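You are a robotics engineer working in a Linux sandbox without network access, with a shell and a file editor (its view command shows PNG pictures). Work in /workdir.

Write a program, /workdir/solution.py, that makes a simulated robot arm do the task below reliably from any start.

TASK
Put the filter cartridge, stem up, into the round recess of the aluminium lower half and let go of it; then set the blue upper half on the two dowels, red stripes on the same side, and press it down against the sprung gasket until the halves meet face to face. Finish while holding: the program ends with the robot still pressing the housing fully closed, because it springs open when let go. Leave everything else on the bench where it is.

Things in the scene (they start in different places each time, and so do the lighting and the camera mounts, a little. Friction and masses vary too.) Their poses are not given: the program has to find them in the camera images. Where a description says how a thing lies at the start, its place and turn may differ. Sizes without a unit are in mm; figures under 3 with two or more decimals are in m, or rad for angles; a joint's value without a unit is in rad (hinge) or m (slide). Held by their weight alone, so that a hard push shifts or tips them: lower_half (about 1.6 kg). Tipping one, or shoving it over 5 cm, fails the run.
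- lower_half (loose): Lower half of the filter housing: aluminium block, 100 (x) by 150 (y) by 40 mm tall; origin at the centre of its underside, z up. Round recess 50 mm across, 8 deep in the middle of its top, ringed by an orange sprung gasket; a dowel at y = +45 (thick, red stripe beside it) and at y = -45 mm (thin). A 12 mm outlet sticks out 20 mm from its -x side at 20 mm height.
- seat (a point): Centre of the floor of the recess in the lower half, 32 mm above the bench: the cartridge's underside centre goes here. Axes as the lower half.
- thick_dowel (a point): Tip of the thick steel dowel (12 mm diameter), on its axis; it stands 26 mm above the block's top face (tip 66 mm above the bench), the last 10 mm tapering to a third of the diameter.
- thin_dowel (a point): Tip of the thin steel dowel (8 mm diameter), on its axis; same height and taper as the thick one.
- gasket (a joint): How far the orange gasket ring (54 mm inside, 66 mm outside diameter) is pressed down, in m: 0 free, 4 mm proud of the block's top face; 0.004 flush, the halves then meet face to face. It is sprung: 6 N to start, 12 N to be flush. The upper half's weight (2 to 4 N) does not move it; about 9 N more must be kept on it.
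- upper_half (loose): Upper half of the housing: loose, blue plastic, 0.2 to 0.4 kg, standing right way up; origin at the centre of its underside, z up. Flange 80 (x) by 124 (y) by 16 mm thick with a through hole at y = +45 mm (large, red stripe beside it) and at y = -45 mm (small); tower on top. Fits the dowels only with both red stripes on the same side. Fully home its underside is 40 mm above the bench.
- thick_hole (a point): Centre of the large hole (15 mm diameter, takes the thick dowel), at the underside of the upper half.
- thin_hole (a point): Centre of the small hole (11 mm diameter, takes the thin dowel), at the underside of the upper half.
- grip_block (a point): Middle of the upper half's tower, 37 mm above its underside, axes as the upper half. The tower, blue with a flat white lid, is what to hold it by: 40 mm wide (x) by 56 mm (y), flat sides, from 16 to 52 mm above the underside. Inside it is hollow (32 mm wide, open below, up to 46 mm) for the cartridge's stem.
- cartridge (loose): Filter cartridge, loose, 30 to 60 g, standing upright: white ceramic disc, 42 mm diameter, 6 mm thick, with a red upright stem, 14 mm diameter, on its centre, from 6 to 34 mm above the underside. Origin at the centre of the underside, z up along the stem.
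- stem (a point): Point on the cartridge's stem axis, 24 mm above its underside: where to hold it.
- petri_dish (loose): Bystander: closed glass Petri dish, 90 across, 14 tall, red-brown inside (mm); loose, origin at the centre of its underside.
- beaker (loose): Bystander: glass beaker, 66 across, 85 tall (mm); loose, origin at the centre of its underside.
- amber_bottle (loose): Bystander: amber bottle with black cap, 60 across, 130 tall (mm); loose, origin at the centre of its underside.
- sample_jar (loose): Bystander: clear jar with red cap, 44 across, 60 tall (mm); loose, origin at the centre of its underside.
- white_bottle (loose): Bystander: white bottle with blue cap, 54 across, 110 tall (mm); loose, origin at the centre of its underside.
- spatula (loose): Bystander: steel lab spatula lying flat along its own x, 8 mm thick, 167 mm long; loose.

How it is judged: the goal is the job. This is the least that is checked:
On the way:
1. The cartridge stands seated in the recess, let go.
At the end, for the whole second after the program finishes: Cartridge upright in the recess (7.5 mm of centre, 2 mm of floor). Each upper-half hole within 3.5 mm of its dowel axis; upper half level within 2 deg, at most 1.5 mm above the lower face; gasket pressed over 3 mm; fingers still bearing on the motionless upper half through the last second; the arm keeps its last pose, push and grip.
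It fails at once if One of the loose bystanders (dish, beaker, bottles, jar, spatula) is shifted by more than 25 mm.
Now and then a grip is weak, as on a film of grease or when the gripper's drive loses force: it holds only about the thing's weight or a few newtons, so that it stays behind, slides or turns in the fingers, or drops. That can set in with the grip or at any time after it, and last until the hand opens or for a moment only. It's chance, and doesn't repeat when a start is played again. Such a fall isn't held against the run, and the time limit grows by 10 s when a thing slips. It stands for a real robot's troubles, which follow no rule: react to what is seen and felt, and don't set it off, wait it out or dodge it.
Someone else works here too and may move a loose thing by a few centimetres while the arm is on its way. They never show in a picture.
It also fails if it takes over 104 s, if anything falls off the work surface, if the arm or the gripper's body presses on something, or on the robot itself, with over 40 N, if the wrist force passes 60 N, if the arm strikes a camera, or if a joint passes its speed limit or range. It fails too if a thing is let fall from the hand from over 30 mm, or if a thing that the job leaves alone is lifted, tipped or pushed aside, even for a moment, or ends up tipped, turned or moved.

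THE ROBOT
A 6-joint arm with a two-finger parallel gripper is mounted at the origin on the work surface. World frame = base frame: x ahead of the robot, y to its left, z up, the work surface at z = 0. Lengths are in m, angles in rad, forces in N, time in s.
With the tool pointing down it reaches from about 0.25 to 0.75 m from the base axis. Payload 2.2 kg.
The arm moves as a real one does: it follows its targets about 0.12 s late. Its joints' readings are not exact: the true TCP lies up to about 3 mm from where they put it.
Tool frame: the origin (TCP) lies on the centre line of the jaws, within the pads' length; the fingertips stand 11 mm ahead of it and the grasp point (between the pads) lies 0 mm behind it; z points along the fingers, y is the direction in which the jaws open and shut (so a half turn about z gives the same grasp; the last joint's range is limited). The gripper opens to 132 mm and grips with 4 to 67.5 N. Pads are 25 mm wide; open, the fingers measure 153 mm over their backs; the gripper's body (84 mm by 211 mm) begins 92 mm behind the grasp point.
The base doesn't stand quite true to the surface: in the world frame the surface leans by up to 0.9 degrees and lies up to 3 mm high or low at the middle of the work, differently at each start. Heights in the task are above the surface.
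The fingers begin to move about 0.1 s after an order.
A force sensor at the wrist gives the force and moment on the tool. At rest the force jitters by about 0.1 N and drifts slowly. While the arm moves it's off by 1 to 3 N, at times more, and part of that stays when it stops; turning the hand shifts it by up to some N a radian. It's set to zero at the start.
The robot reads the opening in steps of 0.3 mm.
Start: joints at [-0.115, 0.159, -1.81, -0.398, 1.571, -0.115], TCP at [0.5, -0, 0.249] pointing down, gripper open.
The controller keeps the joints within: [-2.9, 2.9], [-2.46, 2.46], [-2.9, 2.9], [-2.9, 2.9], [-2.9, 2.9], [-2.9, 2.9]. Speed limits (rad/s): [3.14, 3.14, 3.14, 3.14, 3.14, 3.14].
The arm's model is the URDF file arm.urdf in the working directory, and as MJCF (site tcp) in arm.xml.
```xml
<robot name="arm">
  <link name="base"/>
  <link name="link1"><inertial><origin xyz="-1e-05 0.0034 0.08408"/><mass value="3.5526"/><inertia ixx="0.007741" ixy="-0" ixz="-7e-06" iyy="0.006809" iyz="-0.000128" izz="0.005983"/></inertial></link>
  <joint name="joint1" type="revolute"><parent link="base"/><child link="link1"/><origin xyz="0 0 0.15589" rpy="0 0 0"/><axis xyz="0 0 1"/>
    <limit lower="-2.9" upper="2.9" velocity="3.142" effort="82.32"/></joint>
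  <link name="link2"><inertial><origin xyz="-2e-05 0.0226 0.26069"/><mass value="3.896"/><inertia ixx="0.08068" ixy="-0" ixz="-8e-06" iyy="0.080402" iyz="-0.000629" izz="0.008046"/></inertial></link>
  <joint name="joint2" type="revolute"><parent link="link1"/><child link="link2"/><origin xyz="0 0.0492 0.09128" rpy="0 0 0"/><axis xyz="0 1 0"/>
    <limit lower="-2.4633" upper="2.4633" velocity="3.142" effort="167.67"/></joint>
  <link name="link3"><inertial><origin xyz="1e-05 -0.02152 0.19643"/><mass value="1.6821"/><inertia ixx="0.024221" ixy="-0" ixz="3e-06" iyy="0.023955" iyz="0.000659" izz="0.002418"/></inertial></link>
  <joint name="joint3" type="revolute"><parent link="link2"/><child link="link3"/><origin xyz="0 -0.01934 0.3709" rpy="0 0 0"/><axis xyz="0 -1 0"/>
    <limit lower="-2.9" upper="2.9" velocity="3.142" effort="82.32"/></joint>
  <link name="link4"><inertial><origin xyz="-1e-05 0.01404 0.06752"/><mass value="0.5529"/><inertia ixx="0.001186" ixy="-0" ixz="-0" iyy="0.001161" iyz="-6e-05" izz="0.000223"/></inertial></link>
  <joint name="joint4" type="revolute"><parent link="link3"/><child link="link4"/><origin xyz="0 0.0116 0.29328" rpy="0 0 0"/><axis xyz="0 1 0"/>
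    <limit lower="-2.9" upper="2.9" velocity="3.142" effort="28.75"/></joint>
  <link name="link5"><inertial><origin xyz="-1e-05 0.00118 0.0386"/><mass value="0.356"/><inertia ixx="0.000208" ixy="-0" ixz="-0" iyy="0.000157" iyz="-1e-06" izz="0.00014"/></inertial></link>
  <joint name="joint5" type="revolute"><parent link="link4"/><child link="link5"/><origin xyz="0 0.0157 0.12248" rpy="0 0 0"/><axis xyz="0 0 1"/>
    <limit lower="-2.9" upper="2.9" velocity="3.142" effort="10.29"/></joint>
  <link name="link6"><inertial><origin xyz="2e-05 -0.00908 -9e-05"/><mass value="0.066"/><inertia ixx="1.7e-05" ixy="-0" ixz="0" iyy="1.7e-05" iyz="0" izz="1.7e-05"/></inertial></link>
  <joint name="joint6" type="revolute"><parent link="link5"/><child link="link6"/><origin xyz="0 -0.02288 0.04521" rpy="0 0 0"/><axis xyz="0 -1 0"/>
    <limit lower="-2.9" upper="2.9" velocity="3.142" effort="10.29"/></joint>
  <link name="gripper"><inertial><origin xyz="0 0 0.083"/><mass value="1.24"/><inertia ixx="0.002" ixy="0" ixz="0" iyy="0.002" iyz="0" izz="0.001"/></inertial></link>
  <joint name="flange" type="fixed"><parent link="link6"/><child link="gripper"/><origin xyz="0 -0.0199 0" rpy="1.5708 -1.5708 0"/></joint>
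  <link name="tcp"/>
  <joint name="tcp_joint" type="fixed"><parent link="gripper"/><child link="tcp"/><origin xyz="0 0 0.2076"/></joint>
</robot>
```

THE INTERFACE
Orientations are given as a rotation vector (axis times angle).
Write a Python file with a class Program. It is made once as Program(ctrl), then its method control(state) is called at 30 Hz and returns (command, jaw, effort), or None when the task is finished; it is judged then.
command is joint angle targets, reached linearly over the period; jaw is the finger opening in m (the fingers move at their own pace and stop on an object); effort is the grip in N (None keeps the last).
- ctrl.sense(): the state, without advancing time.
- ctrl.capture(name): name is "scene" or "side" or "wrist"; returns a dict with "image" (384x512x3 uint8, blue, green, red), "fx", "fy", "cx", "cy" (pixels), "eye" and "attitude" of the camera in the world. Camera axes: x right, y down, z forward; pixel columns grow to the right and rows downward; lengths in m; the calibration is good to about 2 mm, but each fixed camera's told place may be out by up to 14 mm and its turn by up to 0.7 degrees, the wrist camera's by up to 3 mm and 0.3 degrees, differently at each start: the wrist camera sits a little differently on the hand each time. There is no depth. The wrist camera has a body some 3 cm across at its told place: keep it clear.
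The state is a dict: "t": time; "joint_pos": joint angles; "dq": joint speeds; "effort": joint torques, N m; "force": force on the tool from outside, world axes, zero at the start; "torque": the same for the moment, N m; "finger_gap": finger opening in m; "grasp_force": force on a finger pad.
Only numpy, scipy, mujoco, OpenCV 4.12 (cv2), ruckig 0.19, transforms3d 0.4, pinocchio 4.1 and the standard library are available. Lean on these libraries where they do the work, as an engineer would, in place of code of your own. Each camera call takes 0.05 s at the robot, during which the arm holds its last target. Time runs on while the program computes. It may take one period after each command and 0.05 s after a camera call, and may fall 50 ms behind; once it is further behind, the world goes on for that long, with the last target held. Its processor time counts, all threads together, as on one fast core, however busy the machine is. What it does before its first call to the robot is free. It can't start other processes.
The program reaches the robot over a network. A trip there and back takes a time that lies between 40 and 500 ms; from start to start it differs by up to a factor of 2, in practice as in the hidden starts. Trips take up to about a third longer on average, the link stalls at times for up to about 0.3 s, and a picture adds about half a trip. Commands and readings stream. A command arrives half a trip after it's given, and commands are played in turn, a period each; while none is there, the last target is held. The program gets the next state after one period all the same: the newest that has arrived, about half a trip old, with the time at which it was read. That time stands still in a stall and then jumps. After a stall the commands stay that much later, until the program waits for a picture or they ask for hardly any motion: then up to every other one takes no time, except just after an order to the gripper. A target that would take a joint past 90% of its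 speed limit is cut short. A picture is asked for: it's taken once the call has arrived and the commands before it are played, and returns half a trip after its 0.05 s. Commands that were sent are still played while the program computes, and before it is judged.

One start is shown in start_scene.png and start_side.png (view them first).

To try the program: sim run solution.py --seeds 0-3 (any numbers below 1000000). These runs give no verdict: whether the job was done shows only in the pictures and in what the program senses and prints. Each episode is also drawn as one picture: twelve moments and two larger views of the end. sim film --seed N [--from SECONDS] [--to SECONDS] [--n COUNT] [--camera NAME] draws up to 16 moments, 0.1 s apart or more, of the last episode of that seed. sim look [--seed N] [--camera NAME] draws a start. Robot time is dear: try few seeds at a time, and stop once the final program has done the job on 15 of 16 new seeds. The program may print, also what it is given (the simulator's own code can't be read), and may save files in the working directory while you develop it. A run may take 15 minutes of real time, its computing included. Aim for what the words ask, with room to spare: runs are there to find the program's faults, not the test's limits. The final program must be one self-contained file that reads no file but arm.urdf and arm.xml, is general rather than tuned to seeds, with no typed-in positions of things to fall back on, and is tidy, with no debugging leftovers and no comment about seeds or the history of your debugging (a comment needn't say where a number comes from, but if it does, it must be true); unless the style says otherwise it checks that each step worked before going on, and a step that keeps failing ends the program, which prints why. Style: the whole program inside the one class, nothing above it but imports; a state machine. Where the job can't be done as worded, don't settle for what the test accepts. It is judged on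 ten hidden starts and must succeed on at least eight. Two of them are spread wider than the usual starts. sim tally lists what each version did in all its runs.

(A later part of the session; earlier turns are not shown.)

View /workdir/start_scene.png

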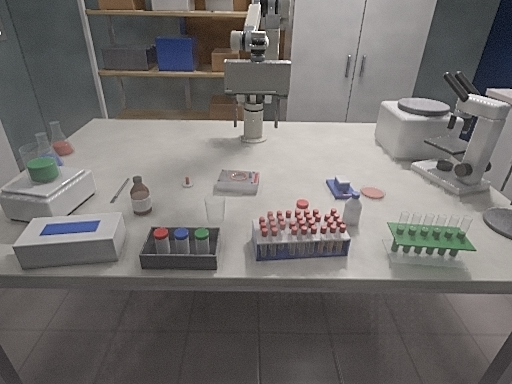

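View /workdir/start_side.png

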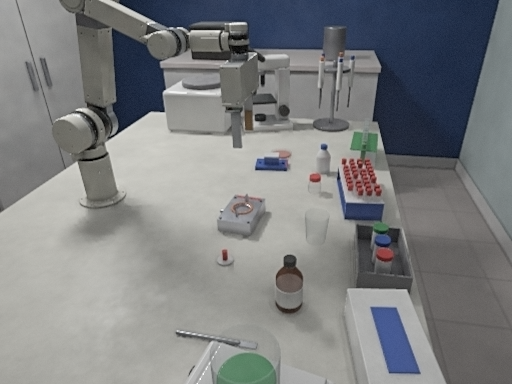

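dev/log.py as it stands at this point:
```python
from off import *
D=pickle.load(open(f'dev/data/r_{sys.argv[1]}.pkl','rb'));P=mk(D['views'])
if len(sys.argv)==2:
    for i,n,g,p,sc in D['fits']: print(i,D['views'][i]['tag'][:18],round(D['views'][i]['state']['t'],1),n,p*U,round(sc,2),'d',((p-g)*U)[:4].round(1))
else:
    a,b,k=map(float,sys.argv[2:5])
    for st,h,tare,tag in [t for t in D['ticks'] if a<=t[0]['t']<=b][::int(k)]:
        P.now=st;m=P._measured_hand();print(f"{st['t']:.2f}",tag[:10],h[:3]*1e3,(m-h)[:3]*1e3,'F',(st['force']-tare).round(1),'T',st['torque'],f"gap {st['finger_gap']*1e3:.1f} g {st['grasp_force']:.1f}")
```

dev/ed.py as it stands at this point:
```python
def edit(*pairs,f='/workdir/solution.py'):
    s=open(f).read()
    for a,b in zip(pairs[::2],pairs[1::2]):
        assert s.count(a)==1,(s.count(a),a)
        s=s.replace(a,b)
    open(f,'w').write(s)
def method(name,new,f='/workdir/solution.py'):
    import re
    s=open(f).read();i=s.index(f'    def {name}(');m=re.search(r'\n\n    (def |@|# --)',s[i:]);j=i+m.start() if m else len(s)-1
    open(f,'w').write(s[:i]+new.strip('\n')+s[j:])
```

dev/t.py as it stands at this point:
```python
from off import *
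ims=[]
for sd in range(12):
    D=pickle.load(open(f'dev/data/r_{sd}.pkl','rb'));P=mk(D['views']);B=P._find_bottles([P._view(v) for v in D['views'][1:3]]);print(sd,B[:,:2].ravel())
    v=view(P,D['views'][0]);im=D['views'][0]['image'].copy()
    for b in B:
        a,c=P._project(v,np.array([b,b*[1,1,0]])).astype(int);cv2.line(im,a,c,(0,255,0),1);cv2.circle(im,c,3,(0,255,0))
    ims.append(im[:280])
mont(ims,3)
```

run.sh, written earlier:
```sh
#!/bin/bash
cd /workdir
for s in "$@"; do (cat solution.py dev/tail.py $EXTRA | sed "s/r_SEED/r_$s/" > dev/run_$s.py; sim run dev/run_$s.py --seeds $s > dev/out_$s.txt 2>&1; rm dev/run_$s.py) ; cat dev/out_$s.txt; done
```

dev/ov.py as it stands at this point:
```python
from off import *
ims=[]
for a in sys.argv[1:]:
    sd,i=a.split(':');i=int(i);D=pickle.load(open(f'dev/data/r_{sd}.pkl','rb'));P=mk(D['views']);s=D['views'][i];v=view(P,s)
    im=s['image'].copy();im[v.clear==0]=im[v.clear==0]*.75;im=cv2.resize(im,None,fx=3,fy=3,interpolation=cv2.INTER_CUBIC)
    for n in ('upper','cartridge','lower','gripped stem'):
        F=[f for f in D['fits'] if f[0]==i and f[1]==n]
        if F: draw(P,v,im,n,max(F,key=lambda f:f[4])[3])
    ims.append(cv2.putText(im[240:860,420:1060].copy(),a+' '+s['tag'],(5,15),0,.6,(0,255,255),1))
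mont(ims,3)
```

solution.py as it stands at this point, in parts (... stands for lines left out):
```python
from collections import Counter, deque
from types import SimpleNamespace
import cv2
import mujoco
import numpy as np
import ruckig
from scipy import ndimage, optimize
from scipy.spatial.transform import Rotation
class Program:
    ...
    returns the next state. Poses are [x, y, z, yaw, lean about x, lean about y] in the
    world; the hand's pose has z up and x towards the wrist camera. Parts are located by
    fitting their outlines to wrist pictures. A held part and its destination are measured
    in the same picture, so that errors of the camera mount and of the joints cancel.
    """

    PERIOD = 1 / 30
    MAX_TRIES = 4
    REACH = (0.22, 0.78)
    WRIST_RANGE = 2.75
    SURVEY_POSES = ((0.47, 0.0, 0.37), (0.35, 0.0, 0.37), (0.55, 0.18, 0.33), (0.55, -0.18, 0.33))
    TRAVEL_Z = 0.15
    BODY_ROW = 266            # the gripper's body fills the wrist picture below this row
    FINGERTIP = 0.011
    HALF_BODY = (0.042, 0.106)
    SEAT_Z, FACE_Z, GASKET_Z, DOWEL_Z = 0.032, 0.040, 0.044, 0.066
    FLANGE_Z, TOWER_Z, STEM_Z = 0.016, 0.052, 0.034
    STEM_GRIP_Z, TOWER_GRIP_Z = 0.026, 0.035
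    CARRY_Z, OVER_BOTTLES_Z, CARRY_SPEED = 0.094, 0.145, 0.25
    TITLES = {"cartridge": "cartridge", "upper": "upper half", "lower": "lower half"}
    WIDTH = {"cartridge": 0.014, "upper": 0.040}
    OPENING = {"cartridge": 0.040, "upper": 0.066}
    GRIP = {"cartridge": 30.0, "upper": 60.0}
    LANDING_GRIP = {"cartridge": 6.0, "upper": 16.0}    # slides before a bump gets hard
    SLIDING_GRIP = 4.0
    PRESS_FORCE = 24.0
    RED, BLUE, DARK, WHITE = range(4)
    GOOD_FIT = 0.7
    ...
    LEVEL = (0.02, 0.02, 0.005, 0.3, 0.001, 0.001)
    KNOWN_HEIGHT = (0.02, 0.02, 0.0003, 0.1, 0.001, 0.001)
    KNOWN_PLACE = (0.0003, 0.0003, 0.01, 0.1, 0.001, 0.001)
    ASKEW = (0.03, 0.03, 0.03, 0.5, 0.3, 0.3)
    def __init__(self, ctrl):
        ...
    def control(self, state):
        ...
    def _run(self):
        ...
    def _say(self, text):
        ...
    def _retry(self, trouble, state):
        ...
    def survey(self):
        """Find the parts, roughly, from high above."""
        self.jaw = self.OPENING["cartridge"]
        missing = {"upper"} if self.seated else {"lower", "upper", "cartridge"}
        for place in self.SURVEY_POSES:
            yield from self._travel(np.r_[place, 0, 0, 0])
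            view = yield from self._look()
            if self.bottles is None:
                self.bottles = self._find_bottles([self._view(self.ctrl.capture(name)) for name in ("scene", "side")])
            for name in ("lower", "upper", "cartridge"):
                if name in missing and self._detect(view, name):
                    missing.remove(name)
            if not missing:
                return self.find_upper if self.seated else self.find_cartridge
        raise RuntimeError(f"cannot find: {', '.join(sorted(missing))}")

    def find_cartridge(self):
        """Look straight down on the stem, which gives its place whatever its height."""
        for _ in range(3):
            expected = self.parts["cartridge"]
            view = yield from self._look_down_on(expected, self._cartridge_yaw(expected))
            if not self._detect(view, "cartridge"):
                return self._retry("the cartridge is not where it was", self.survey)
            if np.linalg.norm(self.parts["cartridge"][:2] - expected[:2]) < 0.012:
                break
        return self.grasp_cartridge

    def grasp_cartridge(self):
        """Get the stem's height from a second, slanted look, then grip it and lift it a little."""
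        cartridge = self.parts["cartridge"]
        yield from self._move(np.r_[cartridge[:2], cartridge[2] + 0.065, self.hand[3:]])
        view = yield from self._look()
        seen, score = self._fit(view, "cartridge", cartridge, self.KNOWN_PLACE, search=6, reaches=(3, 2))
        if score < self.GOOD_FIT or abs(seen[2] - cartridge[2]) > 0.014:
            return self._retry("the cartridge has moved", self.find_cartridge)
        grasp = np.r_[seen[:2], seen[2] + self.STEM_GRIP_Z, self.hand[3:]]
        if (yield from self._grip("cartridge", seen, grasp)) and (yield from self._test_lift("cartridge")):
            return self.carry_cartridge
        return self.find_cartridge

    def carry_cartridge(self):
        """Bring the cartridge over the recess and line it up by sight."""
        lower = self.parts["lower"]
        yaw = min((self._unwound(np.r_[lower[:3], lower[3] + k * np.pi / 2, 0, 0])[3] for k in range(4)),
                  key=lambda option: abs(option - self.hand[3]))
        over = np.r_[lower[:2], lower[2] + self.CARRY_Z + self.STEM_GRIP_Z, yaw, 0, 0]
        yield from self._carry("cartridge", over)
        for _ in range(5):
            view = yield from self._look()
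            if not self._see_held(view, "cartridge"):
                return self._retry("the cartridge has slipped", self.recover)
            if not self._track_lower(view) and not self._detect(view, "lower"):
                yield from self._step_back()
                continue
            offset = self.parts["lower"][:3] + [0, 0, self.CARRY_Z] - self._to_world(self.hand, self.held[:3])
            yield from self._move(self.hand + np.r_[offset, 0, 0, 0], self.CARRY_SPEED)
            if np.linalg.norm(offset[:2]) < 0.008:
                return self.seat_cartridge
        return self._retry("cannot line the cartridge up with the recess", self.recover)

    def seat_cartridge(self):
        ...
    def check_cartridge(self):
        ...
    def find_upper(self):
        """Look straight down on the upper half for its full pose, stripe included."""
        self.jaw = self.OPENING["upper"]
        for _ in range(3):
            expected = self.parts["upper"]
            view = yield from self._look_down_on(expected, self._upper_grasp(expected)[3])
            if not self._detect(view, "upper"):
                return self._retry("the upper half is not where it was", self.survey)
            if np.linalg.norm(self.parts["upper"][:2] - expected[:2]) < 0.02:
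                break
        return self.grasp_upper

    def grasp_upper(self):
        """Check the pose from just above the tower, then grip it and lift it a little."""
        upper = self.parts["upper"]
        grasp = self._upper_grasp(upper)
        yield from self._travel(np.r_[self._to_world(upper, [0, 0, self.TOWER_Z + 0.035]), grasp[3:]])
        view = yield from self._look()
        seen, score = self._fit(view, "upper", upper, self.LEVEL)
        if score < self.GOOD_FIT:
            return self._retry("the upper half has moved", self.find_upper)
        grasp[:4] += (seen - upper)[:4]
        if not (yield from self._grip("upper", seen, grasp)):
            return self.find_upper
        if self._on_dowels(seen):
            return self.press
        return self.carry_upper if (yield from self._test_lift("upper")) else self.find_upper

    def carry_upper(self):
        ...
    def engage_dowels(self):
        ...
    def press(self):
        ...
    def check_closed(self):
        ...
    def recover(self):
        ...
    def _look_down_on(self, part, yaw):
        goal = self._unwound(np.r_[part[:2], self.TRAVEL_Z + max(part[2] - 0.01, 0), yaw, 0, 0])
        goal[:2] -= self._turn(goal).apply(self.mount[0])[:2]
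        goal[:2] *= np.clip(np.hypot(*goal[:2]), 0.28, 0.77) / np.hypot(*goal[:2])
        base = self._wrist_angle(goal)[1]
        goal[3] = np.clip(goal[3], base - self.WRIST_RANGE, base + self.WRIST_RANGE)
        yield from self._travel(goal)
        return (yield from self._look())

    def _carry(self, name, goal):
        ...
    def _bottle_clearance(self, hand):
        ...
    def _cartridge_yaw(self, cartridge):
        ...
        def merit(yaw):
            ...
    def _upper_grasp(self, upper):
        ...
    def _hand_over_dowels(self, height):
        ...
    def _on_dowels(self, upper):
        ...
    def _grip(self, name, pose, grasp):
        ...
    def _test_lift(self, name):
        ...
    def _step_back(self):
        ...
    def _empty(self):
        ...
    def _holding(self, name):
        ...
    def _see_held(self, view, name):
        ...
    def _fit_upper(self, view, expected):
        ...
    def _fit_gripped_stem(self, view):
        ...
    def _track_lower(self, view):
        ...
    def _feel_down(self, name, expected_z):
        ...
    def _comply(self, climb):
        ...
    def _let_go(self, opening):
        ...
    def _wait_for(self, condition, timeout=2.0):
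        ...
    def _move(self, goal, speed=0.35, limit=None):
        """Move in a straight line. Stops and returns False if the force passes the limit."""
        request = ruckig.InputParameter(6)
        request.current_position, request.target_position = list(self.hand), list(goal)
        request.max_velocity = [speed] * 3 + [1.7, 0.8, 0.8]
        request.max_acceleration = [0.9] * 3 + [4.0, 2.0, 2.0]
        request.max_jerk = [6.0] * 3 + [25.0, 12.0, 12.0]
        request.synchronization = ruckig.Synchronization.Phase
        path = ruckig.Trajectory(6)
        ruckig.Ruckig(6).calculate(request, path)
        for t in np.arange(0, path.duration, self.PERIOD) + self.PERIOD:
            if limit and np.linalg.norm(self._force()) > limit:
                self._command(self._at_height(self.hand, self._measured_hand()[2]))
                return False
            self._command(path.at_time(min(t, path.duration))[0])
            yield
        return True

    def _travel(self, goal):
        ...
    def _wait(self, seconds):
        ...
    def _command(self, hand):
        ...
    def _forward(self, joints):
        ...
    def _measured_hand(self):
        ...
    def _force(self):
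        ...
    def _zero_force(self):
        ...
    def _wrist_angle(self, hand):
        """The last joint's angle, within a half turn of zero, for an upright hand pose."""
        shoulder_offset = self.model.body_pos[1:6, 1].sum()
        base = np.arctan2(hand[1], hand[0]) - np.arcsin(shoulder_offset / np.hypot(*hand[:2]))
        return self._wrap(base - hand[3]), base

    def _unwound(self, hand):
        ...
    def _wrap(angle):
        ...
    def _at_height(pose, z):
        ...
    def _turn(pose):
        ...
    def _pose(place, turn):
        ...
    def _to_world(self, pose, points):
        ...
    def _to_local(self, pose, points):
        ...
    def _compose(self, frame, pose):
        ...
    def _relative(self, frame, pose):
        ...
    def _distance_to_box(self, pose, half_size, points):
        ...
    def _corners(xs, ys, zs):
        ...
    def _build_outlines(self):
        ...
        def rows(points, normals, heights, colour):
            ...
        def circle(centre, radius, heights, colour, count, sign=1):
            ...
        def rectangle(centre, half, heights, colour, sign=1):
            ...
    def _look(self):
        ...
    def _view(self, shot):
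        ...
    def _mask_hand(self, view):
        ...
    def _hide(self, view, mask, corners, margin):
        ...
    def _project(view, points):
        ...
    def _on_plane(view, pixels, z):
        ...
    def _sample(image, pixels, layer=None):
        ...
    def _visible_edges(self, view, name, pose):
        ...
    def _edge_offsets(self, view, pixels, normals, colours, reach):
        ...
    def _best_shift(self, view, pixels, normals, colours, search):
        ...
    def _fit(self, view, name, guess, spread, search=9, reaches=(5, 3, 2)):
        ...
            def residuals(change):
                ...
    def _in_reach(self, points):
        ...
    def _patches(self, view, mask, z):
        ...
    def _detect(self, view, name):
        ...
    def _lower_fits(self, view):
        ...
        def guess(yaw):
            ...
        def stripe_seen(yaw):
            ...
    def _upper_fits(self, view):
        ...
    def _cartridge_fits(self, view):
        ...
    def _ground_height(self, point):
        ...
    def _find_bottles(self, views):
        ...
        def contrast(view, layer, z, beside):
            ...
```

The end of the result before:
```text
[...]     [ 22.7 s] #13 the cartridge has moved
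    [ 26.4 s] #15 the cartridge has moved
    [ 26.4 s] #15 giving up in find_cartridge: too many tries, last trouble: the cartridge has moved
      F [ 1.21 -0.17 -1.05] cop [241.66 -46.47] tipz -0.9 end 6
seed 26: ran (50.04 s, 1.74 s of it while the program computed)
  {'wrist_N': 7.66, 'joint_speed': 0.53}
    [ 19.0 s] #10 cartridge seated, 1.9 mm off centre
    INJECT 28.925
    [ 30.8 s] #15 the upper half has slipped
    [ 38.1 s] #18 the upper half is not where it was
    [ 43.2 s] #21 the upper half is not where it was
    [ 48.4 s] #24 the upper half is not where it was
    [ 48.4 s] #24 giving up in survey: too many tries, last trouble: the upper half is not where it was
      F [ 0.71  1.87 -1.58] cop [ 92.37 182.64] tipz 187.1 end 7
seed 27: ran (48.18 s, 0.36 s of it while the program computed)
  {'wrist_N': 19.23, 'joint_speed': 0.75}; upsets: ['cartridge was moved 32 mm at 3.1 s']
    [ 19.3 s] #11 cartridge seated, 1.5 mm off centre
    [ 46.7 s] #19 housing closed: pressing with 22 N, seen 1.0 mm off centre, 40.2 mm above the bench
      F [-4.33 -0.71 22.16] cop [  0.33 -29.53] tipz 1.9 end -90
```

```bash
cd /workdir; sed -i 's/im\[240:860,420:1060\]/im[160:860,420:1060]/' dev/ov.py; python dev/ov.py 25:9 25:10 22:16 26:15 26:16 26:17; python dev/log.py 25 | grep cartridge\ \\[ | tail -8;  python dev/log.py 26 | grep -E "^1[5-7] ";python dev/log.py 22 | grep -E "^(1[5-9]|20) "
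```

View /workdir/dev/z.png

```text
10 grasp_cartridge 19.0 cartridge [487.74  11.34   8.52  -0.05  -0.02   0.  ] 0.0 d [ 0.2  0.8 10.9 -0. ]
11 find_cartridge 21.2 cartridge [486.91  10.92  -2.34   0.     0.     0.  ] 0.75 d [ 0.5 -0.8 -0.   0. ]
11 find_cartridge 21.2 cartridge [577.8  -45.1   37.66   0.     0.     0.  ] 0.0 d [0. 0. 0. 0.]
11 find_cartridge 21.2 cartridge [585.81   2.18  37.66   0.     0.     0.  ] 0.48 d [ 4.6 -3.  -0.   0. ]
12 grasp_cartridge 22.7 cartridge [487.07  11.67   6.66  -0.04  -0.02   0.  ] 0.0 d [ 0.2  0.7  9.  -0. ]
13 find_cartridge 24.9 cartridge [487.4   10.52  -2.34   0.     0.     0.  ] 0.75 d [ 1.2 -1.  -0.   0. ]
13 find_cartridge 24.9 cartridge [585.1    2.26  37.66   0.     0.     0.  ] 0.48 d [ 4.2 -2.9 -0.   0. ]
14 grasp_cartridge 26.4 cartridge [487.55  11.28   7.93  -0.04  -0.02   0.  ] 0.0 d [ 0.2  0.8 10.3 -0. ]
15 survey 34.7 upper [618.94 221.74  -0.28 110.81   0.    -0.  ] 0.25 d [ 12.4 -13.1  -0.3  -0.1]
15 survey 34.7 upper [590.38 258.17   0.71 291.25   0.     0.  ] 0.22 d [-16.1  23.3   0.7   0.3]
15 survey 34.7 upper [593.75 270.3  -43.45 112.64  54.25  32.33] 0.28 d [-10.5  44.8 -63.5   1.7]
15 survey 34.7 upper [629.81 285.84 -58.3  292.06  61.57  -2.73] 0.36 d [ 25.6  60.3 -78.3   1.1]
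15 survey 34.7 upper [610.96 270.17 -25.   113.48  57.11  22.42] 0.29 d [ 10.2  58.6 -75.    2.6]
15 survey 34.7 upper [641.09 262.1  -63.85 284.5   25.45 -17.65] 0.26 d [  40.4   50.5 -113.9   -6.4]
16 survey 36.3 upper [593.41 218.35   0.77 111.13   0.     0.  ] 0.4 d [ 4.3 -9.4  0.8  0.2]
16 survey 36.3 upper [595.04 218.74   1.37 291.21   0.     0.  ] 0.49 d [ 5.9 -9.   1.4  0.3]
16 survey 36.3 upper [571.73 169.89 102.97 109.09   2.31  -5.6 ] 0.4 d [-11.3 -48.8  83.   -1.8]
16 survey 36.3 upper [577.87 172.19 102.92 286.54   4.42 -12.04] 0.45 d [ -5.2 -46.5  82.9  -4.4]
16 survey 36.3 upper [567.71 150.77 123.2  110.01  -9.51 -11.32] 0.25 d [ -6.2 -54.3  73.2  -0.9]
16 survey 36.3 upper [577.25 170.32 107.06 286.26   4.22 -12.73] 0.55 d [  3.3 -34.8  57.1  -4.6]
17 find_upper 38.1 upper [609.94 226.11   0.37 111.03   0.     0.  ] 0.21 d [ 9.8 -3.9  0.4 -0.1]
17 find_upper 38.1 upper [594.85 220.27   0.28 291.05   0.     0.  ] 0.27 d [-5.3 -9.7  0.3 -0. ]
17 find_upper 38.1 upper [577.79 232.3    4.29 103.24  30.04  32.1 ] 0.16 d [-21.2   5.3 -15.7  -7.8]
17 find_upper 38.1 upper [583.34 234.99 -93.28 290.18  -2.44  -5.28] 0.46 d [ -15.7    8.  -113.3   -0.9]
17 find_upper 38.1 upper [598.36 207.75  66.55 108.87   3.88 -10.66] 0.32 d [  1.  -14.9  16.5  -2.2]
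17 find_upper 38.1 upper [604.02 207.73  76.2  287.25   4.46 -18.01] 0.34 d [  6.7 -14.9  26.2  -3.8]
15 survey 36.3 upper [495.74  47.97   3.38   7.75  -0.    -0.  ] 0.53 d [4.2 1.9 3.4 0.7]
15 survey 36.3 upper [496.52  42.85  14.99 187.14   0.    -0.  ] 0.51 d [ 5.  -3.2 15.   0.1]
15 survey 36.3 upper [497.4   41.81  41.82   7.4  -22.97  -2.61] 1.0 d [ 4.  -1.9 21.8  0.4]
15 survey 36.3 upper [497.35  41.55  41.4  187.36 -23.58  -2.7 ] 0.85 d [ 3.9 -2.2 21.4  0.3]
15 survey 36.3 upper [497.39  41.79  41.89   7.4  -23.01  -2.58] 1.0 d [ 1.1  1.5 -8.1  0.4]
15 survey 36.3 upper [497.37  41.53  41.52 187.38 -23.58  -2.68] 0.85 d [ 1.1  1.2 -8.5  0.3]
16 find_upper 38.6 upper [500.32  44.38  23.27  10.01  -0.     0.  ] 0.53 d [ 2.7  1.8 23.3  2.7]
16 find_upper 38.6 upper [501.21  39.38  23.   190.25  -0.     0.  ] 0.42 d [ 3.6 -3.2 23.   2.9]
16 find_upper 38.6 upper [497.92  42.83  43.02   7.38 -21.55  -2.3 ] 1.0 d [ 0.2  0.3 23.   0. ]
16 find_upper 38.6 upper [498.6   37.07  45.7  187.39 -20.    -1.97] 0.75 d [ 0.9 -5.5 25.7  0. ]
16 find_upper 38.6 upper [497.92  42.8   43.07   7.35 -21.56  -2.27] 1.0 d [ 0.2  0.4 -6.9  0. ]
16 find_upper 38.6 upper [498.31  39.39  45.63 187.32 -25.8   -2.77] 0.8 d [ 0.6 -3.1 -4.4 -0. ]
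17 grasp_upper 40.9 upper [498.95  40.46  44.13   7.59 -21.52  -2.29] 0.99 d [ 1.  -2.4  1.1  0.2]
18 grasp_upper 42.4 upper [499.04  40.74  44.39   7.59 -21.51  -2.29] 0.98 d [ 0.1  0.3  0.3 -0. ]
19 grasp_upper 43.9 upper [498.12  41.02  56.7    7.48 -21.51  -2.22] 0.97 d [-0.2  0.4  0.8 -0.1]
20 carry_upper 46.1 upper [502.77 -10.4   90.74   7.21   0.07   0.01] 0.95 d [ 0.1  0.1  0.1 -0. ]
20 carry_upper 46.1 lower [503.06 -11.76  -3.99   7.32  -0.     0.  ] 1.0 d [ 0.7 -0.9 -0.   0.1]
```

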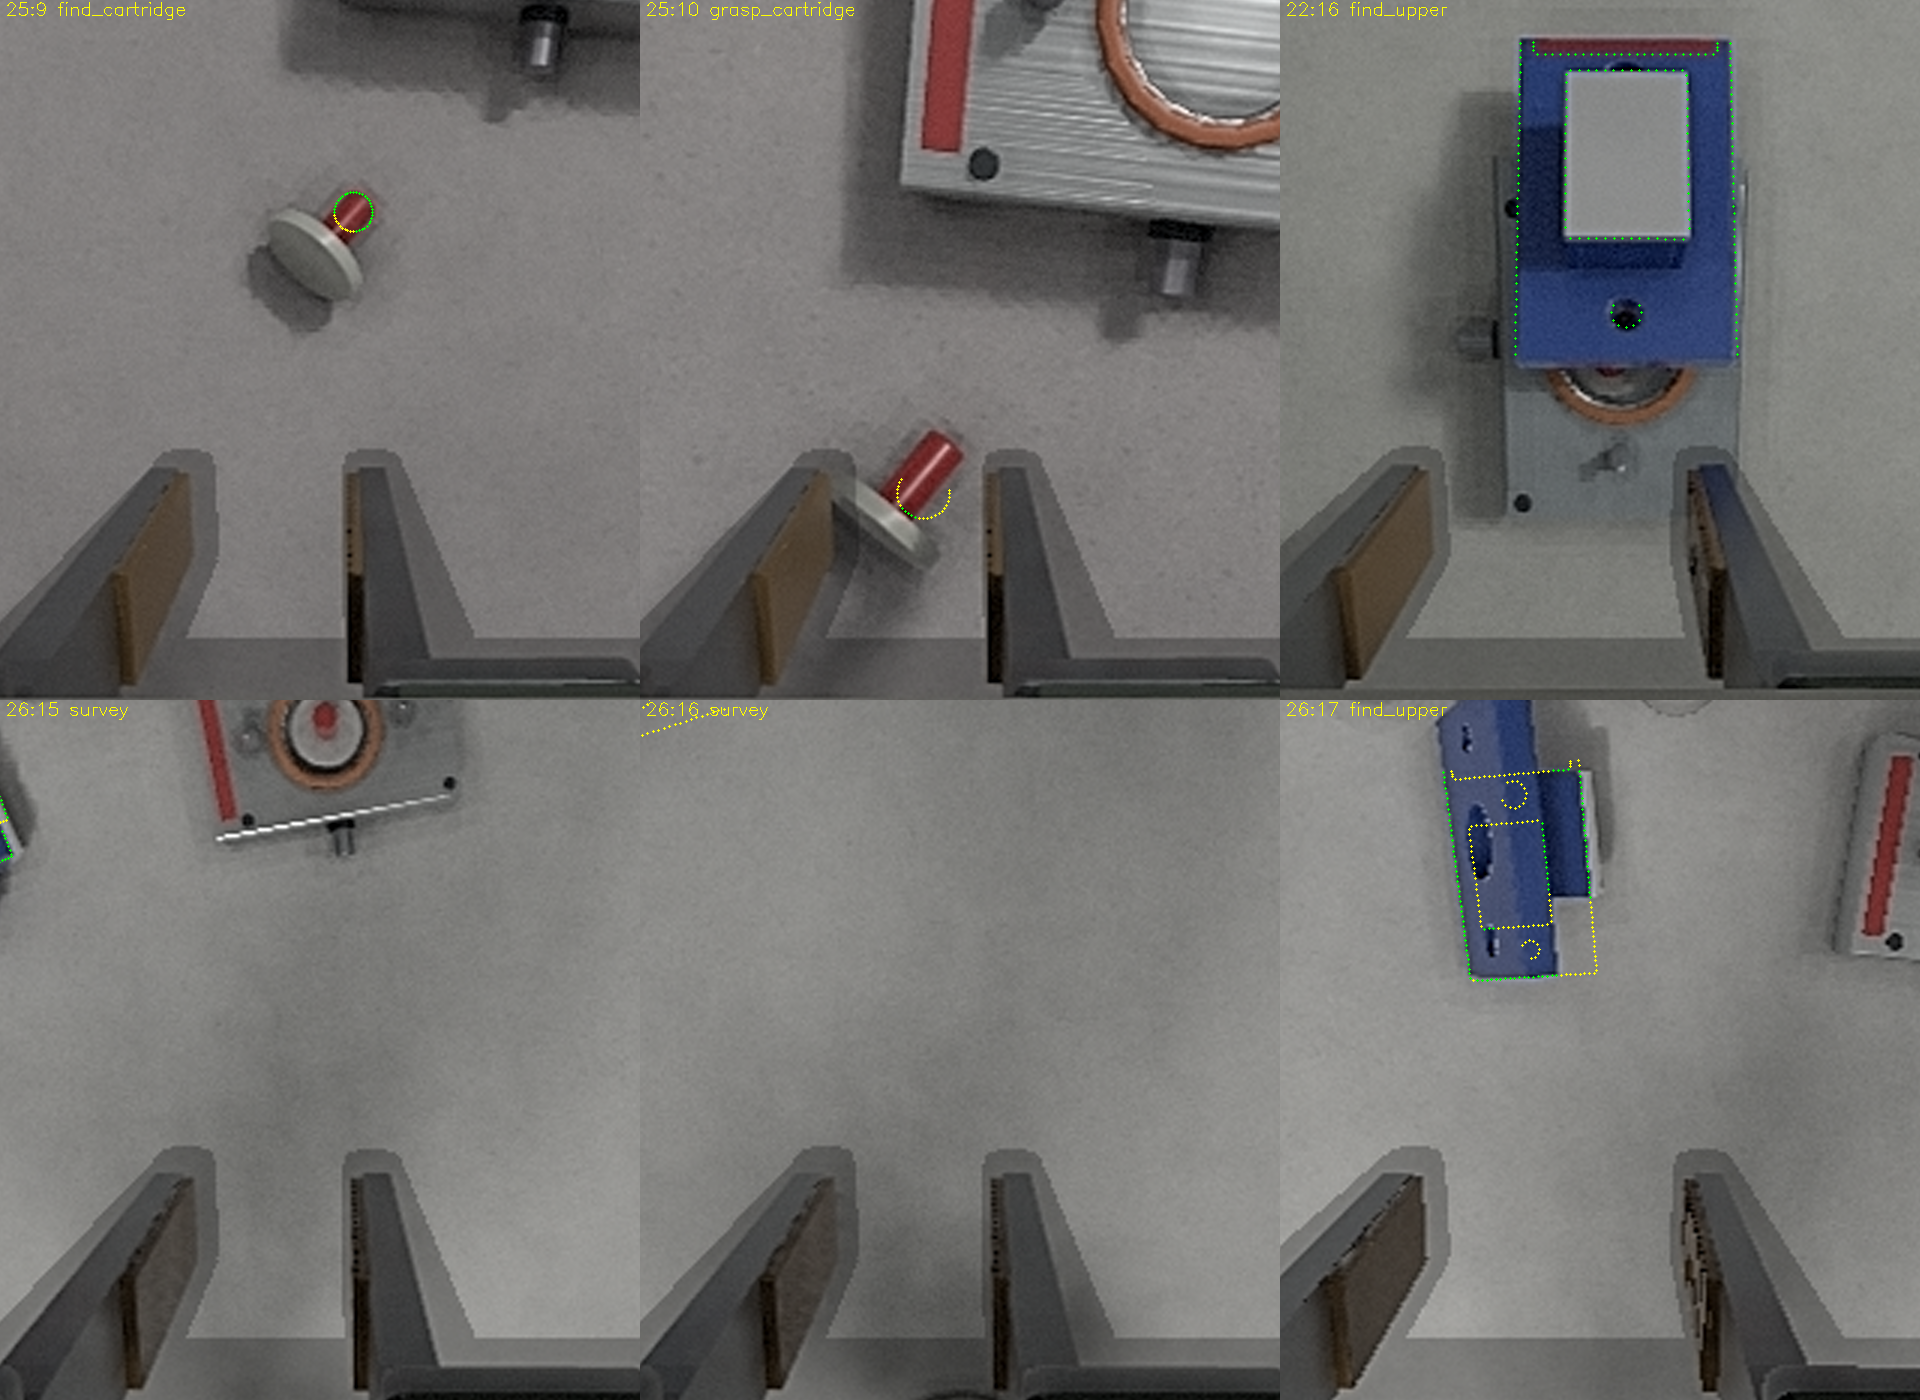

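```bash
cd /workdir; cat > dev/t.py <<'E'
from ed import *
edit('MAX_TRIES = 4','MAX_TRIES = 5','[1.7, 0.8, 0.8]','[1.5, 0.8, 0.8]',
'"the cartridge has moved", self.find_cartridge','"the cartridge has moved or is not upright", self.find_cartridge',
'"the upper half has moved", self.find_upper','"the upper half has moved or is not upright", self.find_upper',
'"the upper half is not where it was"','"the upper half does not stand where it was seen"',
'"the cartridge is not where it was"','"the cartridge does not stand where it was seen"',
'''        yaw = min((self._unwound(np.r_[lower[:3], lower[3] + k * np.pi / 2, 0, 0])[3] for k in range(4)),
                  key=lambda option: abs(option - self.hand[3]))
''','''        yaw = self._wrap(4 * lower[3]) / 4    # square to the block
''',
'''f"cannot find: {', '.join(sorted(missing))}"''','''f"cannot find the {' or the '.join(self.TITLES[name] for name in sorted(missing))}"''',
'''        goal = self._unwound(np.r_[part[:2], self.TRAVEL''','''        """Take a picture with the wrist camera straight above a part."""
        goal = self._unwound(np.r_[part[:2], self.TRAVEL''',
'''"""The last joint's angle, within a half turn of zero, for an upright hand pose."""''','''"""Angles of the last joint, within a half turn of zero, and of the first, for an upright hand."""''')
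E
python dev/t.py; cat > dev/inj.py <<'E'

Logged = Program
class Program(Logged):
    N = int('r_SEED'[2:])
    SHIFT = {30: (.0, .03, 0, .1), 31: (.03, -.02, 0, -.1), 32: (-.025, .0, 0, .05)}[N]
    hold = 45
    def _upper_grasp(s, upper):
        if s.N != 31: return super()._upper_grasp(upper)
        return s._unwound(s._compose(upper, np.r_[0, 0, .047, -np.pi / 2, 0, 0]))
    def _say(s, t):
        super()._say(t)
        if t in ('carry_cartridge', 'carry_upper'): s.parts['lower'] = s.parts['lower'] + np.r_[s.SHIFT, 0, 0]
    def check_closed(s):
        r = yield from super().check_closed()
        if r is None:
            for k in range(4):
                print('HOLD', s._force(), s._measured_hand()[:3] * 1e3); yield from s._wait(.5)
        return r
E
EXTRA=dev/inj.py dev/run.sh 30 31 32; cat solution.py | sed -n 1,400p
```

```text
seed 30: ran (54.47 s, 0.69 s of it while the program computed)
  {'wrist_N': 24.66, 'joint_speed': 0.42}
    [ 22.6 s] #11 cartridge seated, 3.5 mm off centre
    [ 50.9 s] #22 housing closed: pressing with 27 N, seen 1.5 mm off centre, 40.2 mm above the bench
    HOLD [-7.6   1.85 26.99] [432.58 -26.32  64.05]
    HOLD [-7.57  1.71 26.9 ] [432.58 -26.32  64.05]
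    HOLD [-7.61  1.72 26.88] [432.58 -26.32  64.06]
    HOLD [-7.63  1.75 26.88] [432.58 -26.32  64.06]
      F [-7.53  1.78 26.92] cop [-4.14  3.21] tipz 2.5 end 90
seed 31: ran (53.19 s, 0.48 s of it while the program computed)
  {'wrist_N': 18.27, 'joint_speed': 0.52}; upsets: ['cartridge was moved 18 mm at 3.0 s']
    [ 20.2 s] #12 cartridge seated, 1.2 mm off centre
    [ 49.8 s] #21 housing closed: pressing with 21 N, seen 1.3 mm off centre, 39.4 mm above the bench
    HOLD [-2.26  0.53 21.19] [563.67 -24.2   67.05]
    HOLD [-2.34  0.53 21.18] [563.67 -24.2   67.05]
    HOLD [-2.36  0.48 21.19] [563.67 -24.2   67.05]
    HOLD [-2.4   0.41 21.19] [563.67 -24.2   67.05]
      F [-2.37  0.31 21.11] cop [-3.33 -0.82] tipz 0.6 end -90
seed 32: ran (54.53 s, 0.57 s of it while the program computed)
  {'wrist_N': 20.4, 'joint_speed': 0.4}
    [ 21.1 s] #11 cartridge seated, 2.7 mm off centre
    [ 51.0 s] #22 housing closed: pressing with 23 N, seen 1.2 mm off centre, 39.3 mm above the bench
    HOLD [-5.53  0.15 23.19] [606.23   4.98  68.64]
    HOLD [-5.59  0.19 23.1 ] [606.23   4.98  68.64]
    HOLD [-5.56  0.19 23.08] [606.23   4.98  68.64]
    HOLD [-5.58  0.16 23.09] [606.23   4.98  68.64]
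      F [-5.65  0.17 23.1 ] cop [ -4.09 -16.95] tipz 0.2 end -90
from collections import Counter, deque
from types import SimpleNamespace

import cv2
import mujoco
import numpy as np
import ruckig
from scipy import ndimage, optimize
from scipy.spatial.transform import Rotation


class Program:
    """Seats the filter cartridge, fits the upper half and holds the housing closed.

    A state machine: each state is a generator that yields once per control period and
    returns the next state. Poses are [x, y, z, yaw, lean about x, lean about y] in the
    world; the hand's pose has z up and x towards the wrist camera. Parts are located by
    fitting their outlines to wrist pictures. A held part and its destination are measured
    in the same picture, so that errors of the camera mount and of the joints cancel.
    """

    PERIOD = 1 / 30
    MAX_TRIES = 5
    REACH = (0.22, 0.78)
    WRIST_RANGE = 2.75
    SURVEY_POSES = ((0.47, 0.0, 0.37), (0.35, 0.0, 0.37), (0.55, 0.18, 0.33), (0.55, -0.18, 0.33))
    TRAVEL_Z = 0.15
    BODY_ROW = 266            # the gripper's body fills the wrist picture below this row
    FINGERTIP = 0.011
    HALF_BODY = (0.042, 0.106)

    SEAT_Z, FACE_Z, GASKET_Z, DOWEL_Z = 0.032, 0.040, 0.044, 0.066
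    FLANGE_Z, TOWER_Z, STEM_Z = 0.016, 0.052, 0.034
    STEM_GRIP_Z, TOWER_GRIP_Z = 0.026, 0.035
    CARRY_Z, OVER_BOTTLES_Z, CARRY_SPEED = 0.094, 0.145, 0.25
    TITLES = {"cartridge": "cartridge", "upper": "upper half", "lower": "lower half"}
    WIDTH = {"cartridge": 0.014, "upper": 0.040}
    OPENING = {"cartridge": 0.040, "upper": 0.066}
    GRIP = {"cartridge": 30.0, "upper": 60.0}
    LANDING_GRIP = {"cartridge": 6.0, "upper": 16.0}    # slides before a bump gets hard
    SLIDING_GRIP = 4.0
    PRESS_FORCE = 24.0

    RED, BLUE, DARK, WHITE = range(4)
    GOOD_FIT = 0.7
    # How far a fit may be expected to depart from its first guess, per pose coordinate.
    LEVEL = (0.02, 0.02, 0.005, 0.3, 0.001, 0.001)
    KNOWN_HEIGHT = (0.02, 0.02, 0.0003, 0.1, 0.001, 0.001)
    KNOWN_PLACE = (0.0003, 0.0003, 0.01, 0.1, 0.001, 0.001)
    ASKEW = (0.03, 0.03, 0.03, 0.5, 0.3, 0.3)

    def __init__(self, ctrl):
        cv2.setNumThreads(1)
        self.model = mujoco.MjModel.from_xml_path("arm.xml")
        self.data = mujoco.MjData(self.model)
        self.outlines = self._build_outlines()
        rim = self.outlines["cartridge"][:, 4:6]
        self.hulls = {"upper": self._corners((-0.04, 0.04), (-0.062, 0.062), (0.0, self.FLANGE_Z)),
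                      "cartridge": np.c_[0.021 * rim, np.full(len(rim), 0.003)]}
        self.ctrl = ctrl
        self.now = ctrl.sense()
        self.joints = np.array(self.now["joint_pos"])
        self.hand = self._measured_hand()
        self.jaw, self.effort = self.OPENING["cartridge"], self.GRIP["cartridge"]
        self.forces = deque(maxlen=4)
        self.tare = np.zeros(3)
        self.mount = None         # wrist camera's place and turn in the hand
        self.bottles = None       # tops of the two bystanders that are taller than a part is carried
        self.parts = {}           # latest pose of each part
        self.held = None          # pose of the held part in the hand
        self.homes = {}           # hand pose that first gripped each part, a free place to put it back
        self.seated = False
        self.trouble = "none"
        self.machine = self._run()

    def control(self, state):
        self.now = state
        self.forces.append(state["force"])
        try:
            next(self.machine)
        except StopIteration:
            return None
        return self.joints, self.jaw, self.effort

    def _run(self):
        state, tries = self.survey, Counter()
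        try:
            while state is not None:
                tries[state] += 1
                if tries[state] > self.MAX_TRIES:
                    raise RuntimeError(f"too many tries, last trouble: {self.trouble}")
                self._say(state.__name__)
                state = yield from state()
        except RuntimeError as reason:
            self._say(f"giving up in {state.__name__}: {reason}")

    def _say(self, text):
        print(f"[{self.now['t']:5.1f} s] {text}")

    def _retry(self, trouble, state):
        self.trouble = trouble
        self._say(trouble)
        return state

    # ------------------------------------------------------------------ states

    def survey(self):
        """Find the parts, roughly, from high above."""
        self.jaw = self.OPENING["cartridge"]
        missing = {"upper"} if self.seated else {"lower", "upper", "cartridge"}
        for place in self.SURVEY_POSES:
            yield from self._travel(np.r_[place, 0, 0, 0])
            view = yield from self._look()
            if self.bottles is None:
                self.bottles = self._find_bottles([self._view(self.ctrl.capture(name)) for name in ("scene", "side")])
            for name in ("lower", "upper", "cartridge"):
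                if name in missing and self._detect(view, name):
                    missing.remove(name)
            if not missing:
                return self.find_upper if self.seated else self.find_cartridge
        raise RuntimeError(f"cannot find the {' or the '.join(self.TITLES[name] for name in sorted(missing))}")

    def find_cartridge(self):
        """Look straight down on the stem, which gives its place whatever its height."""
        for _ in range(3):
            expected = self.parts["cartridge"]
            view = yield from self._look_down_on(expected, self._cartridge_yaw(expected))
            if not self._detect(view, "cartridge"):
                return self._retry("the cartridge does not stand where it was seen", self.survey)
            if np.linalg.norm(self.parts["cartridge"][:2] - expected[:2]) < 0.012:
                break
        return self.grasp_cartridge

    def grasp_cartridge(self):
        """Get the stem's height from a second, slanted look, then grip it and lift it a little."""
        cartridge = self.parts["cartridge"]
        yield from self._move(np.r_[cartridge[:2], cartridge[2] + 0.065, self.hand[3:]])
        view = yield from self._look()
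        seen, score = self._fit(view, "cartridge", cartridge, self.KNOWN_PLACE, search=6, reaches=(3, 2))
        if score < self.GOOD_FIT or abs(seen[2] - cartridge[2]) > 0.014:
            return self._retry("the cartridge has moved or is not upright", self.find_cartridge)
        grasp = np.r_[seen[:2], seen[2] + self.STEM_GRIP_Z, self.hand[3:]]
        if (yield from self._grip("cartridge", seen, grasp)) and (yield from self._test_lift("cartridge")):
            return self.carry_cartridge
        return self.find_cartridge

    def carry_cartridge(self):
        """Bring the cartridge over the recess and line it up by sight."""
        lower = self.parts["lower"]
        yaw = self._wrap(4 * lower[3]) / 4    # square to the block
        over = np.r_[lower[:2], lower[2] + self.CARRY_Z + self.STEM_GRIP_Z, yaw, 0, 0]
        yield from self._carry("cartridge", over)
        for _ in range(5):
            view = yield from self._look()
            if not self._see_held(view, "cartridge"):
                return self._retry("the cartridge has slipped", self.recover)
            if not self._track_lower(view) and not self._detect(view, "lower"):
                yield from self._step_back()
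                continue
            offset = self.parts["lower"][:3] + [0, 0, self.CARRY_Z] - self._to_world(self.hand, self.held[:3])
            yield from self._move(self.hand + np.r_[offset, 0, 0, 0], self.CARRY_SPEED)
            if np.linalg.norm(offset[:2]) < 0.008:
                return self.seat_cartridge
        return self._retry("cannot line the cartridge up with the recess", self.recover)

    def seat_cartridge(self):
        """Lower the cartridge until it touches, and let go of it."""
        floor = self.parts["lower"][2] + self.SEAT_Z
        yield from self._move(self._at_height(self.hand, floor + 0.026 - self.held[2]), 0.08, limit=6)
        view = yield from self._look()
        if not self._see_held(view, "cartridge"):
            return self._retry("the cartridge has slipped", self.recover)
        if not self._track_lower(view):
            return self._retry("the lower half has moved", self.carry_cartridge)
        offset = self.parts["lower"][:2] - self._to_world(self.hand, self.held[:3])[:2]
        yield from self._move(self.hand + np.r_[offset, 0, 0, 0, 0])
        yield from self._feel_down("cartridge", floor - self.held[2])
        above_floor = self.hand[2] + self.held[2] - floor
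        yield from self._let_go(0.028)
        if above_floor > 0.0055:
            return self._retry("the cartridge stopped above the recess floor", self.find_cartridge)
        return self.check_cartridge

    def check_cartridge(self):
        """See from above that the cartridge stands in the recess."""
        view = yield from self._look_down_on(self.parts["lower"], self.hand[3])
        if not (self._detect(view, "lower") and self._detect(view, "cartridge")):
            return self._retry("the cartridge is not in the recess", self.survey)
        off_centre = np.linalg.norm(self.parts["cartridge"][:2] - self.parts["lower"][:2])
        if off_centre > 0.005:
            return self._retry("the cartridge is not seated", self.find_cartridge)
        self._say(f"cartridge seated, {1000 * off_centre:.1f} mm off centre")
        self.seated = True
        return self.find_upper

    def find_upper(self):
        """Look straight down on the upper half for its full pose, stripe included."""
        self.jaw = self.OPENING["upper"]
        for _ in range(3):
            expected = self.parts["upper"]
            view = yield from self._look_down_on(expected, self._upper_grasp(expected)[3])
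            if not self._detect(view, "upper"):
                return self._retry("the upper half does not stand where it was seen", self.survey)
            if np.linalg.norm(self.parts["upper"][:2] - expected[:2]) < 0.02:
                break
        return self.grasp_upper

    def grasp_upper(self):
        """Check the pose from just above the tower, then grip it and lift it a little."""
        upper = self.parts["upper"]
        grasp = self._upper_grasp(upper)
        yield from self._travel(np.r_[self._to_world(upper, [0, 0, self.TOWER_Z + 0.035]), grasp[3:]])
        view = yield from self._look()
        seen, score = self._fit(view, "upper", upper, self.LEVEL)
        if score < self.GOOD_FIT:
            return self._retry("the upper half has moved or is not upright", self.find_upper)
        grasp[:4] += (seen - upper)[:4]
        if not (yield from self._grip("upper", seen, grasp)):
            return self.find_upper
        if self._on_dowels(seen):
            return self.press
        return self.carry_upper if (yield from self._test_lift("upper")) else self.find_upper

    def carry_upper(self):
        """Bring the upper half over the dowels and line it up by sight."""
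        yield from self._carry("upper", self._hand_over_dowels(self.CARRY_Z))
        for _ in range(7):
            view = yield from self._look()
            if not self._see_held(view, "upper"):
                return self._retry("the upper half has slipped", self.recover)
            if not self._track_lower(view) and not self._detect(view, "lower"):
                yield from self._step_back()
                continue
            over = self._hand_over_dowels(self.DOWEL_Z + 0.008)
            offset = over[:3] - self.hand[:3]
            if np.linalg.norm(offset[:2]) > 0.01:
                over = self._hand_over_dowels(self.CARRY_Z)
            yield from self._move(over, self.CARRY_SPEED)
            if np.linalg.norm(offset) < 0.0025:
                return self.engage_dowels
        return self._retry("cannot line the upper half up with the dowels", self.recover)

    def engage_dowels(self):
        """Slide the upper half down the dowels, giving way sideways, until the gasket pushes back."""
        self._zero_force()
        self.effort = self.LANDING_GRIP["upper"]
        on_gasket = self._hand_over_dowels(self.GASKET_Z)[2]
        while self._force()[2] < 6 and self.hand[2] > on_gasket - 0.003 and self._holding("upper"):
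            self._comply(-0.011 if self.hand[2] > on_gasket + 0.002 else -0.005)
            yield
        view = yield from self._look()
        if not self._see_held(view, "upper"):
            return self._retry("the upper half has slipped", self.recover)
        if not self._on_dowels(self.parts["upper"]):
            return self._retry("the upper half stops short of the gasket", self.carry_upper)
        return self.press

    def press(self):
        """Press with a light grip, so that the flange lies flat and the fingertips come to bear on it."""
        self.effort = self.SLIDING_GRIP
        on_flange = self.parts["lower"][2] + self.FACE_Z + self.FLANGE_Z + self.FINGERTIP
        steady, deadline = 0.0, self.now["t"] + 20
        while steady < 1.0:
            if self.now["t"] > deadline or self.hand[2] < on_flange - 0.012:
                return self._retry("the pressing force does not build up", self.recover)
            lacking = self.PRESS_FORCE - self._force()[2]
            steady = steady + self.PERIOD if -6 < lacking < 3 else 0.0
            if lacking > 8 and self.hand[2] > on_flange + 0.007:
                self._comply(-0.004)
            elif not steady:
                self._comply(-0.00012 * lacking)
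            yield
        return self.check_closed

    def check_closed(self):
        """See and feel that the halves are lined up and meet, with the arm at rest."""
        view = yield from self._look()
        push = self._force()[2]
        if push < self.PRESS_FORCE - 6:
            return self._retry("the pressing force has faded", self.press)
        if not (self._see_held(view, "upper") and self._track_lower(view)):
            return self._retry("cannot see the halves lined up", self.carry_upper)
        fit = self._relative(self.parts["lower"], self.parts["upper"])
        if not self._on_dowels(self.parts["upper"]) or fit[2] > self.GASKET_Z:
            return self._retry("the halves do not meet", self.carry_upper)
        self._say(f"housing closed: pressing with {push:.0f} N, "
                  f"seen {1000 * np.hypot(*fit[:2]):.1f} mm off centre, {1000 * fit[2]:.1f} mm above the bench")
        return None

    def recover(self):
        """Put back whatever is still in the hand and start again from a survey."""
        name = "upper" if self.seated else "cartridge"
        home = self.homes[name]
        yield from self._carry(name, home + [0, 0, 0.04, 0, 0, 0])
        yield from self._wait(0.6)
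        if not self._empty():
            yield from self._feel_down(name, home[2])
        yield from self._let_go(self.OPENING[name])
        return self.survey

    # ---------------------------------------------------------------- handling

    def _look_down_on(self, part, yaw):
        """Take a picture with the wrist camera straight above a part."""
        goal = self._unwound(np.r_[part[:2], self.TRAVEL_Z + max(part[2] - 0.01, 0), yaw, 0, 0])
        goal[:2] -= self._turn(goal).apply(self.mount[0])[:2]
        goal[:2] *= np.clip(np.hypot(*goal[:2]), 0.28, 0.77) / np.hypot(*goal[:2])
        base = self._wrist_angle(goal)[1]
        goal[3] = np.clip(goal[3], base - self.WRIST_RANGE, base + self.WRIST_RANGE)
        yield from self._travel(goal)
        return (yield from self._look())

    def _carry(self, name, goal):
        """Take the held part to a hand pose: just clear of the dowels, or of a bottle if one is near."""
        self.effort = self.GRIP[name]
        lower = self.parts["lower"]
        level = lower[2] - self.held[2]
        way = np.linspace(self.hand[:2], goal[:2], 30)
        radius = np.hypot(*self.hulls[name][0, :2])
        near_bottle = np.linalg.norm(way[:, None] - self.bottles[:, :2], axis=2).min() < radius + 0.055
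        z = max(level + (self.OVER_BOTTLES_Z if near_bottle else self.CARRY_Z), self.hand[2])
        if np.linalg.norm(self.hand[:2] - lower[:2]) < 0.02 and self.hand[2] < level + self.DOWEL_Z:
            yield from self._move(self._at_height(self.hand, level + self.DOWEL_Z), 0.015)
        for waypoint in (self._at_height(self.hand, z), self._at_height(goal, z), goal):
            if not self._empty():
                yield from self._move(waypoint, self.CARRY_SPEED)

    def _bottle_clearance(self, hand):
        return self._distance_to_box(hand, self.HALF_BODY, self.bottles)

    def _cartridge_yaw(self, cartridge):
        """The least turned hand that keeps its fingers off the halves and its body off the bottle."""
        fingers = self._corners((-0.013, 0.013), (-0.032, 0.032), (0.0,))

        def merit(yaw):
            hand = np.r_[cartridge[:3], yaw, 0, 0]
            backs = self._to_world(hand, fingers)
            return (min(self._distance_to_box(self.parts["lower"], (0.055, 0.075), backs), 0.015)
                    + min(self._distance_to_box(self.parts["lower"], (0.07, 0.02), backs), 0.01)
                    + min(self._distance_to_box(self.parts["upper"], (0.04, 0.062), backs), 0.015)
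                    + min(self._bottle_clearance(hand), 0.06) - 0.001 * abs(yaw))

        return max(np.radians(np.arange(-90, 91, 15)), key=merit)

    def _upper_grasp(self, upper):
        """The hand pose on the tower, with the camera over the stripe if the wrist allows it."""
        lower = self.parts["lower"]
        for side in (np.pi / 2, -np.pi / 2):
            grasp, placed = (self._compose(part, np.r_[0, 0, self.TOWER_GRIP_Z, side, 0, 0]) for part in (upper, lower))
            if max(abs(self._wrist_angle(hand)[0]) for hand in (grasp, placed)) < self.WRIST_RANGE:
                break
        if self._bottle_clearance(grasp) < 0.04:
            grasp[2] += 0.012
        return self._unwound(grasp)

    def _hand_over_dowels(self, height):
        """The hand pose that holds the upper half over the dowels, its underside at a height."""
        goal = self.parts["lower"] + [0, 0, height, 0, 0, 0]
        return self._unwound(self._compose(goal, self._relative(self.held, np.zeros(6))))

    def _on_dowels(self, upper):
        fit = self._relative(self.parts["lower"], upper)
        return np.hypot(*fit[:2]) < 0.005 and abs(fit[3]) < 0.06 and 0.03 < fit[2] < self.GASKET_Z + 0.005

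    def _grip(self, name, pose, grasp):
        """Come down around a part, see that it is still there and close on it."""
        above = self.hand.copy()
        self.jaw = self.OPENING[name]
        self._zero_force()
        trouble = f"the fingers met something on the way to the {self.TITLES[name]}"
        if (yield from self._move(grasp, 0.06, limit=8)):
            view = yield from self._look()
            seen, score = self._fit(view, name, pose, self.KNOWN_HEIGHT, search=6, reaches=(3, 2))
            trouble = f"the {self.TITLES[name]} has moved"
            if score >= self.GOOD_FIT and np.linalg.norm(seen[:2] - pose[:2]) < 0.003:
                self.parts[name], self.held = seen, self._relative(view.hand, seen)
                self.homes.setdefault(name, grasp)
                self.jaw, self.effort = 0.0, self.LANDING_GRIP[name]
                yield from self._wait_for(lambda: self.now["finger_gap"] < self.WIDTH[name] + 0.002)
                return True
        yield from self._move(above, 0.1)
        return self._retry(trouble, False)

    def _test_lift(self, name):
        """See that the gripped part follows a short lift; if not, set it down and let go."""
        grasp, start = self.hand.copy(), self.parts[name]
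        self.effort = self.GRIP[name]
        yield from self._wait(0.15)
        yield from self._move(grasp + [0, 0, 0.012, 0, 0, 0], 0.05)
        view = yield from self._look()
        if self._see_held(view, name) and self.parts[name][2] > start[2] + 0.007:
            return True
        if not self._empty():
            self.effort = self.LANDING_GRIP[name]
            yield from self._move(grasp + [0, 0, 0.001, 0, 0, 0], 0.02, limit=8)
        yield from self._let_go(self.OPENING[name])
        return self._retry(f"the {self.TITLES[name]} did not come along", False)

    def _step_back(self):
        """Draw the held part back and up, out of the camera's way."""
```

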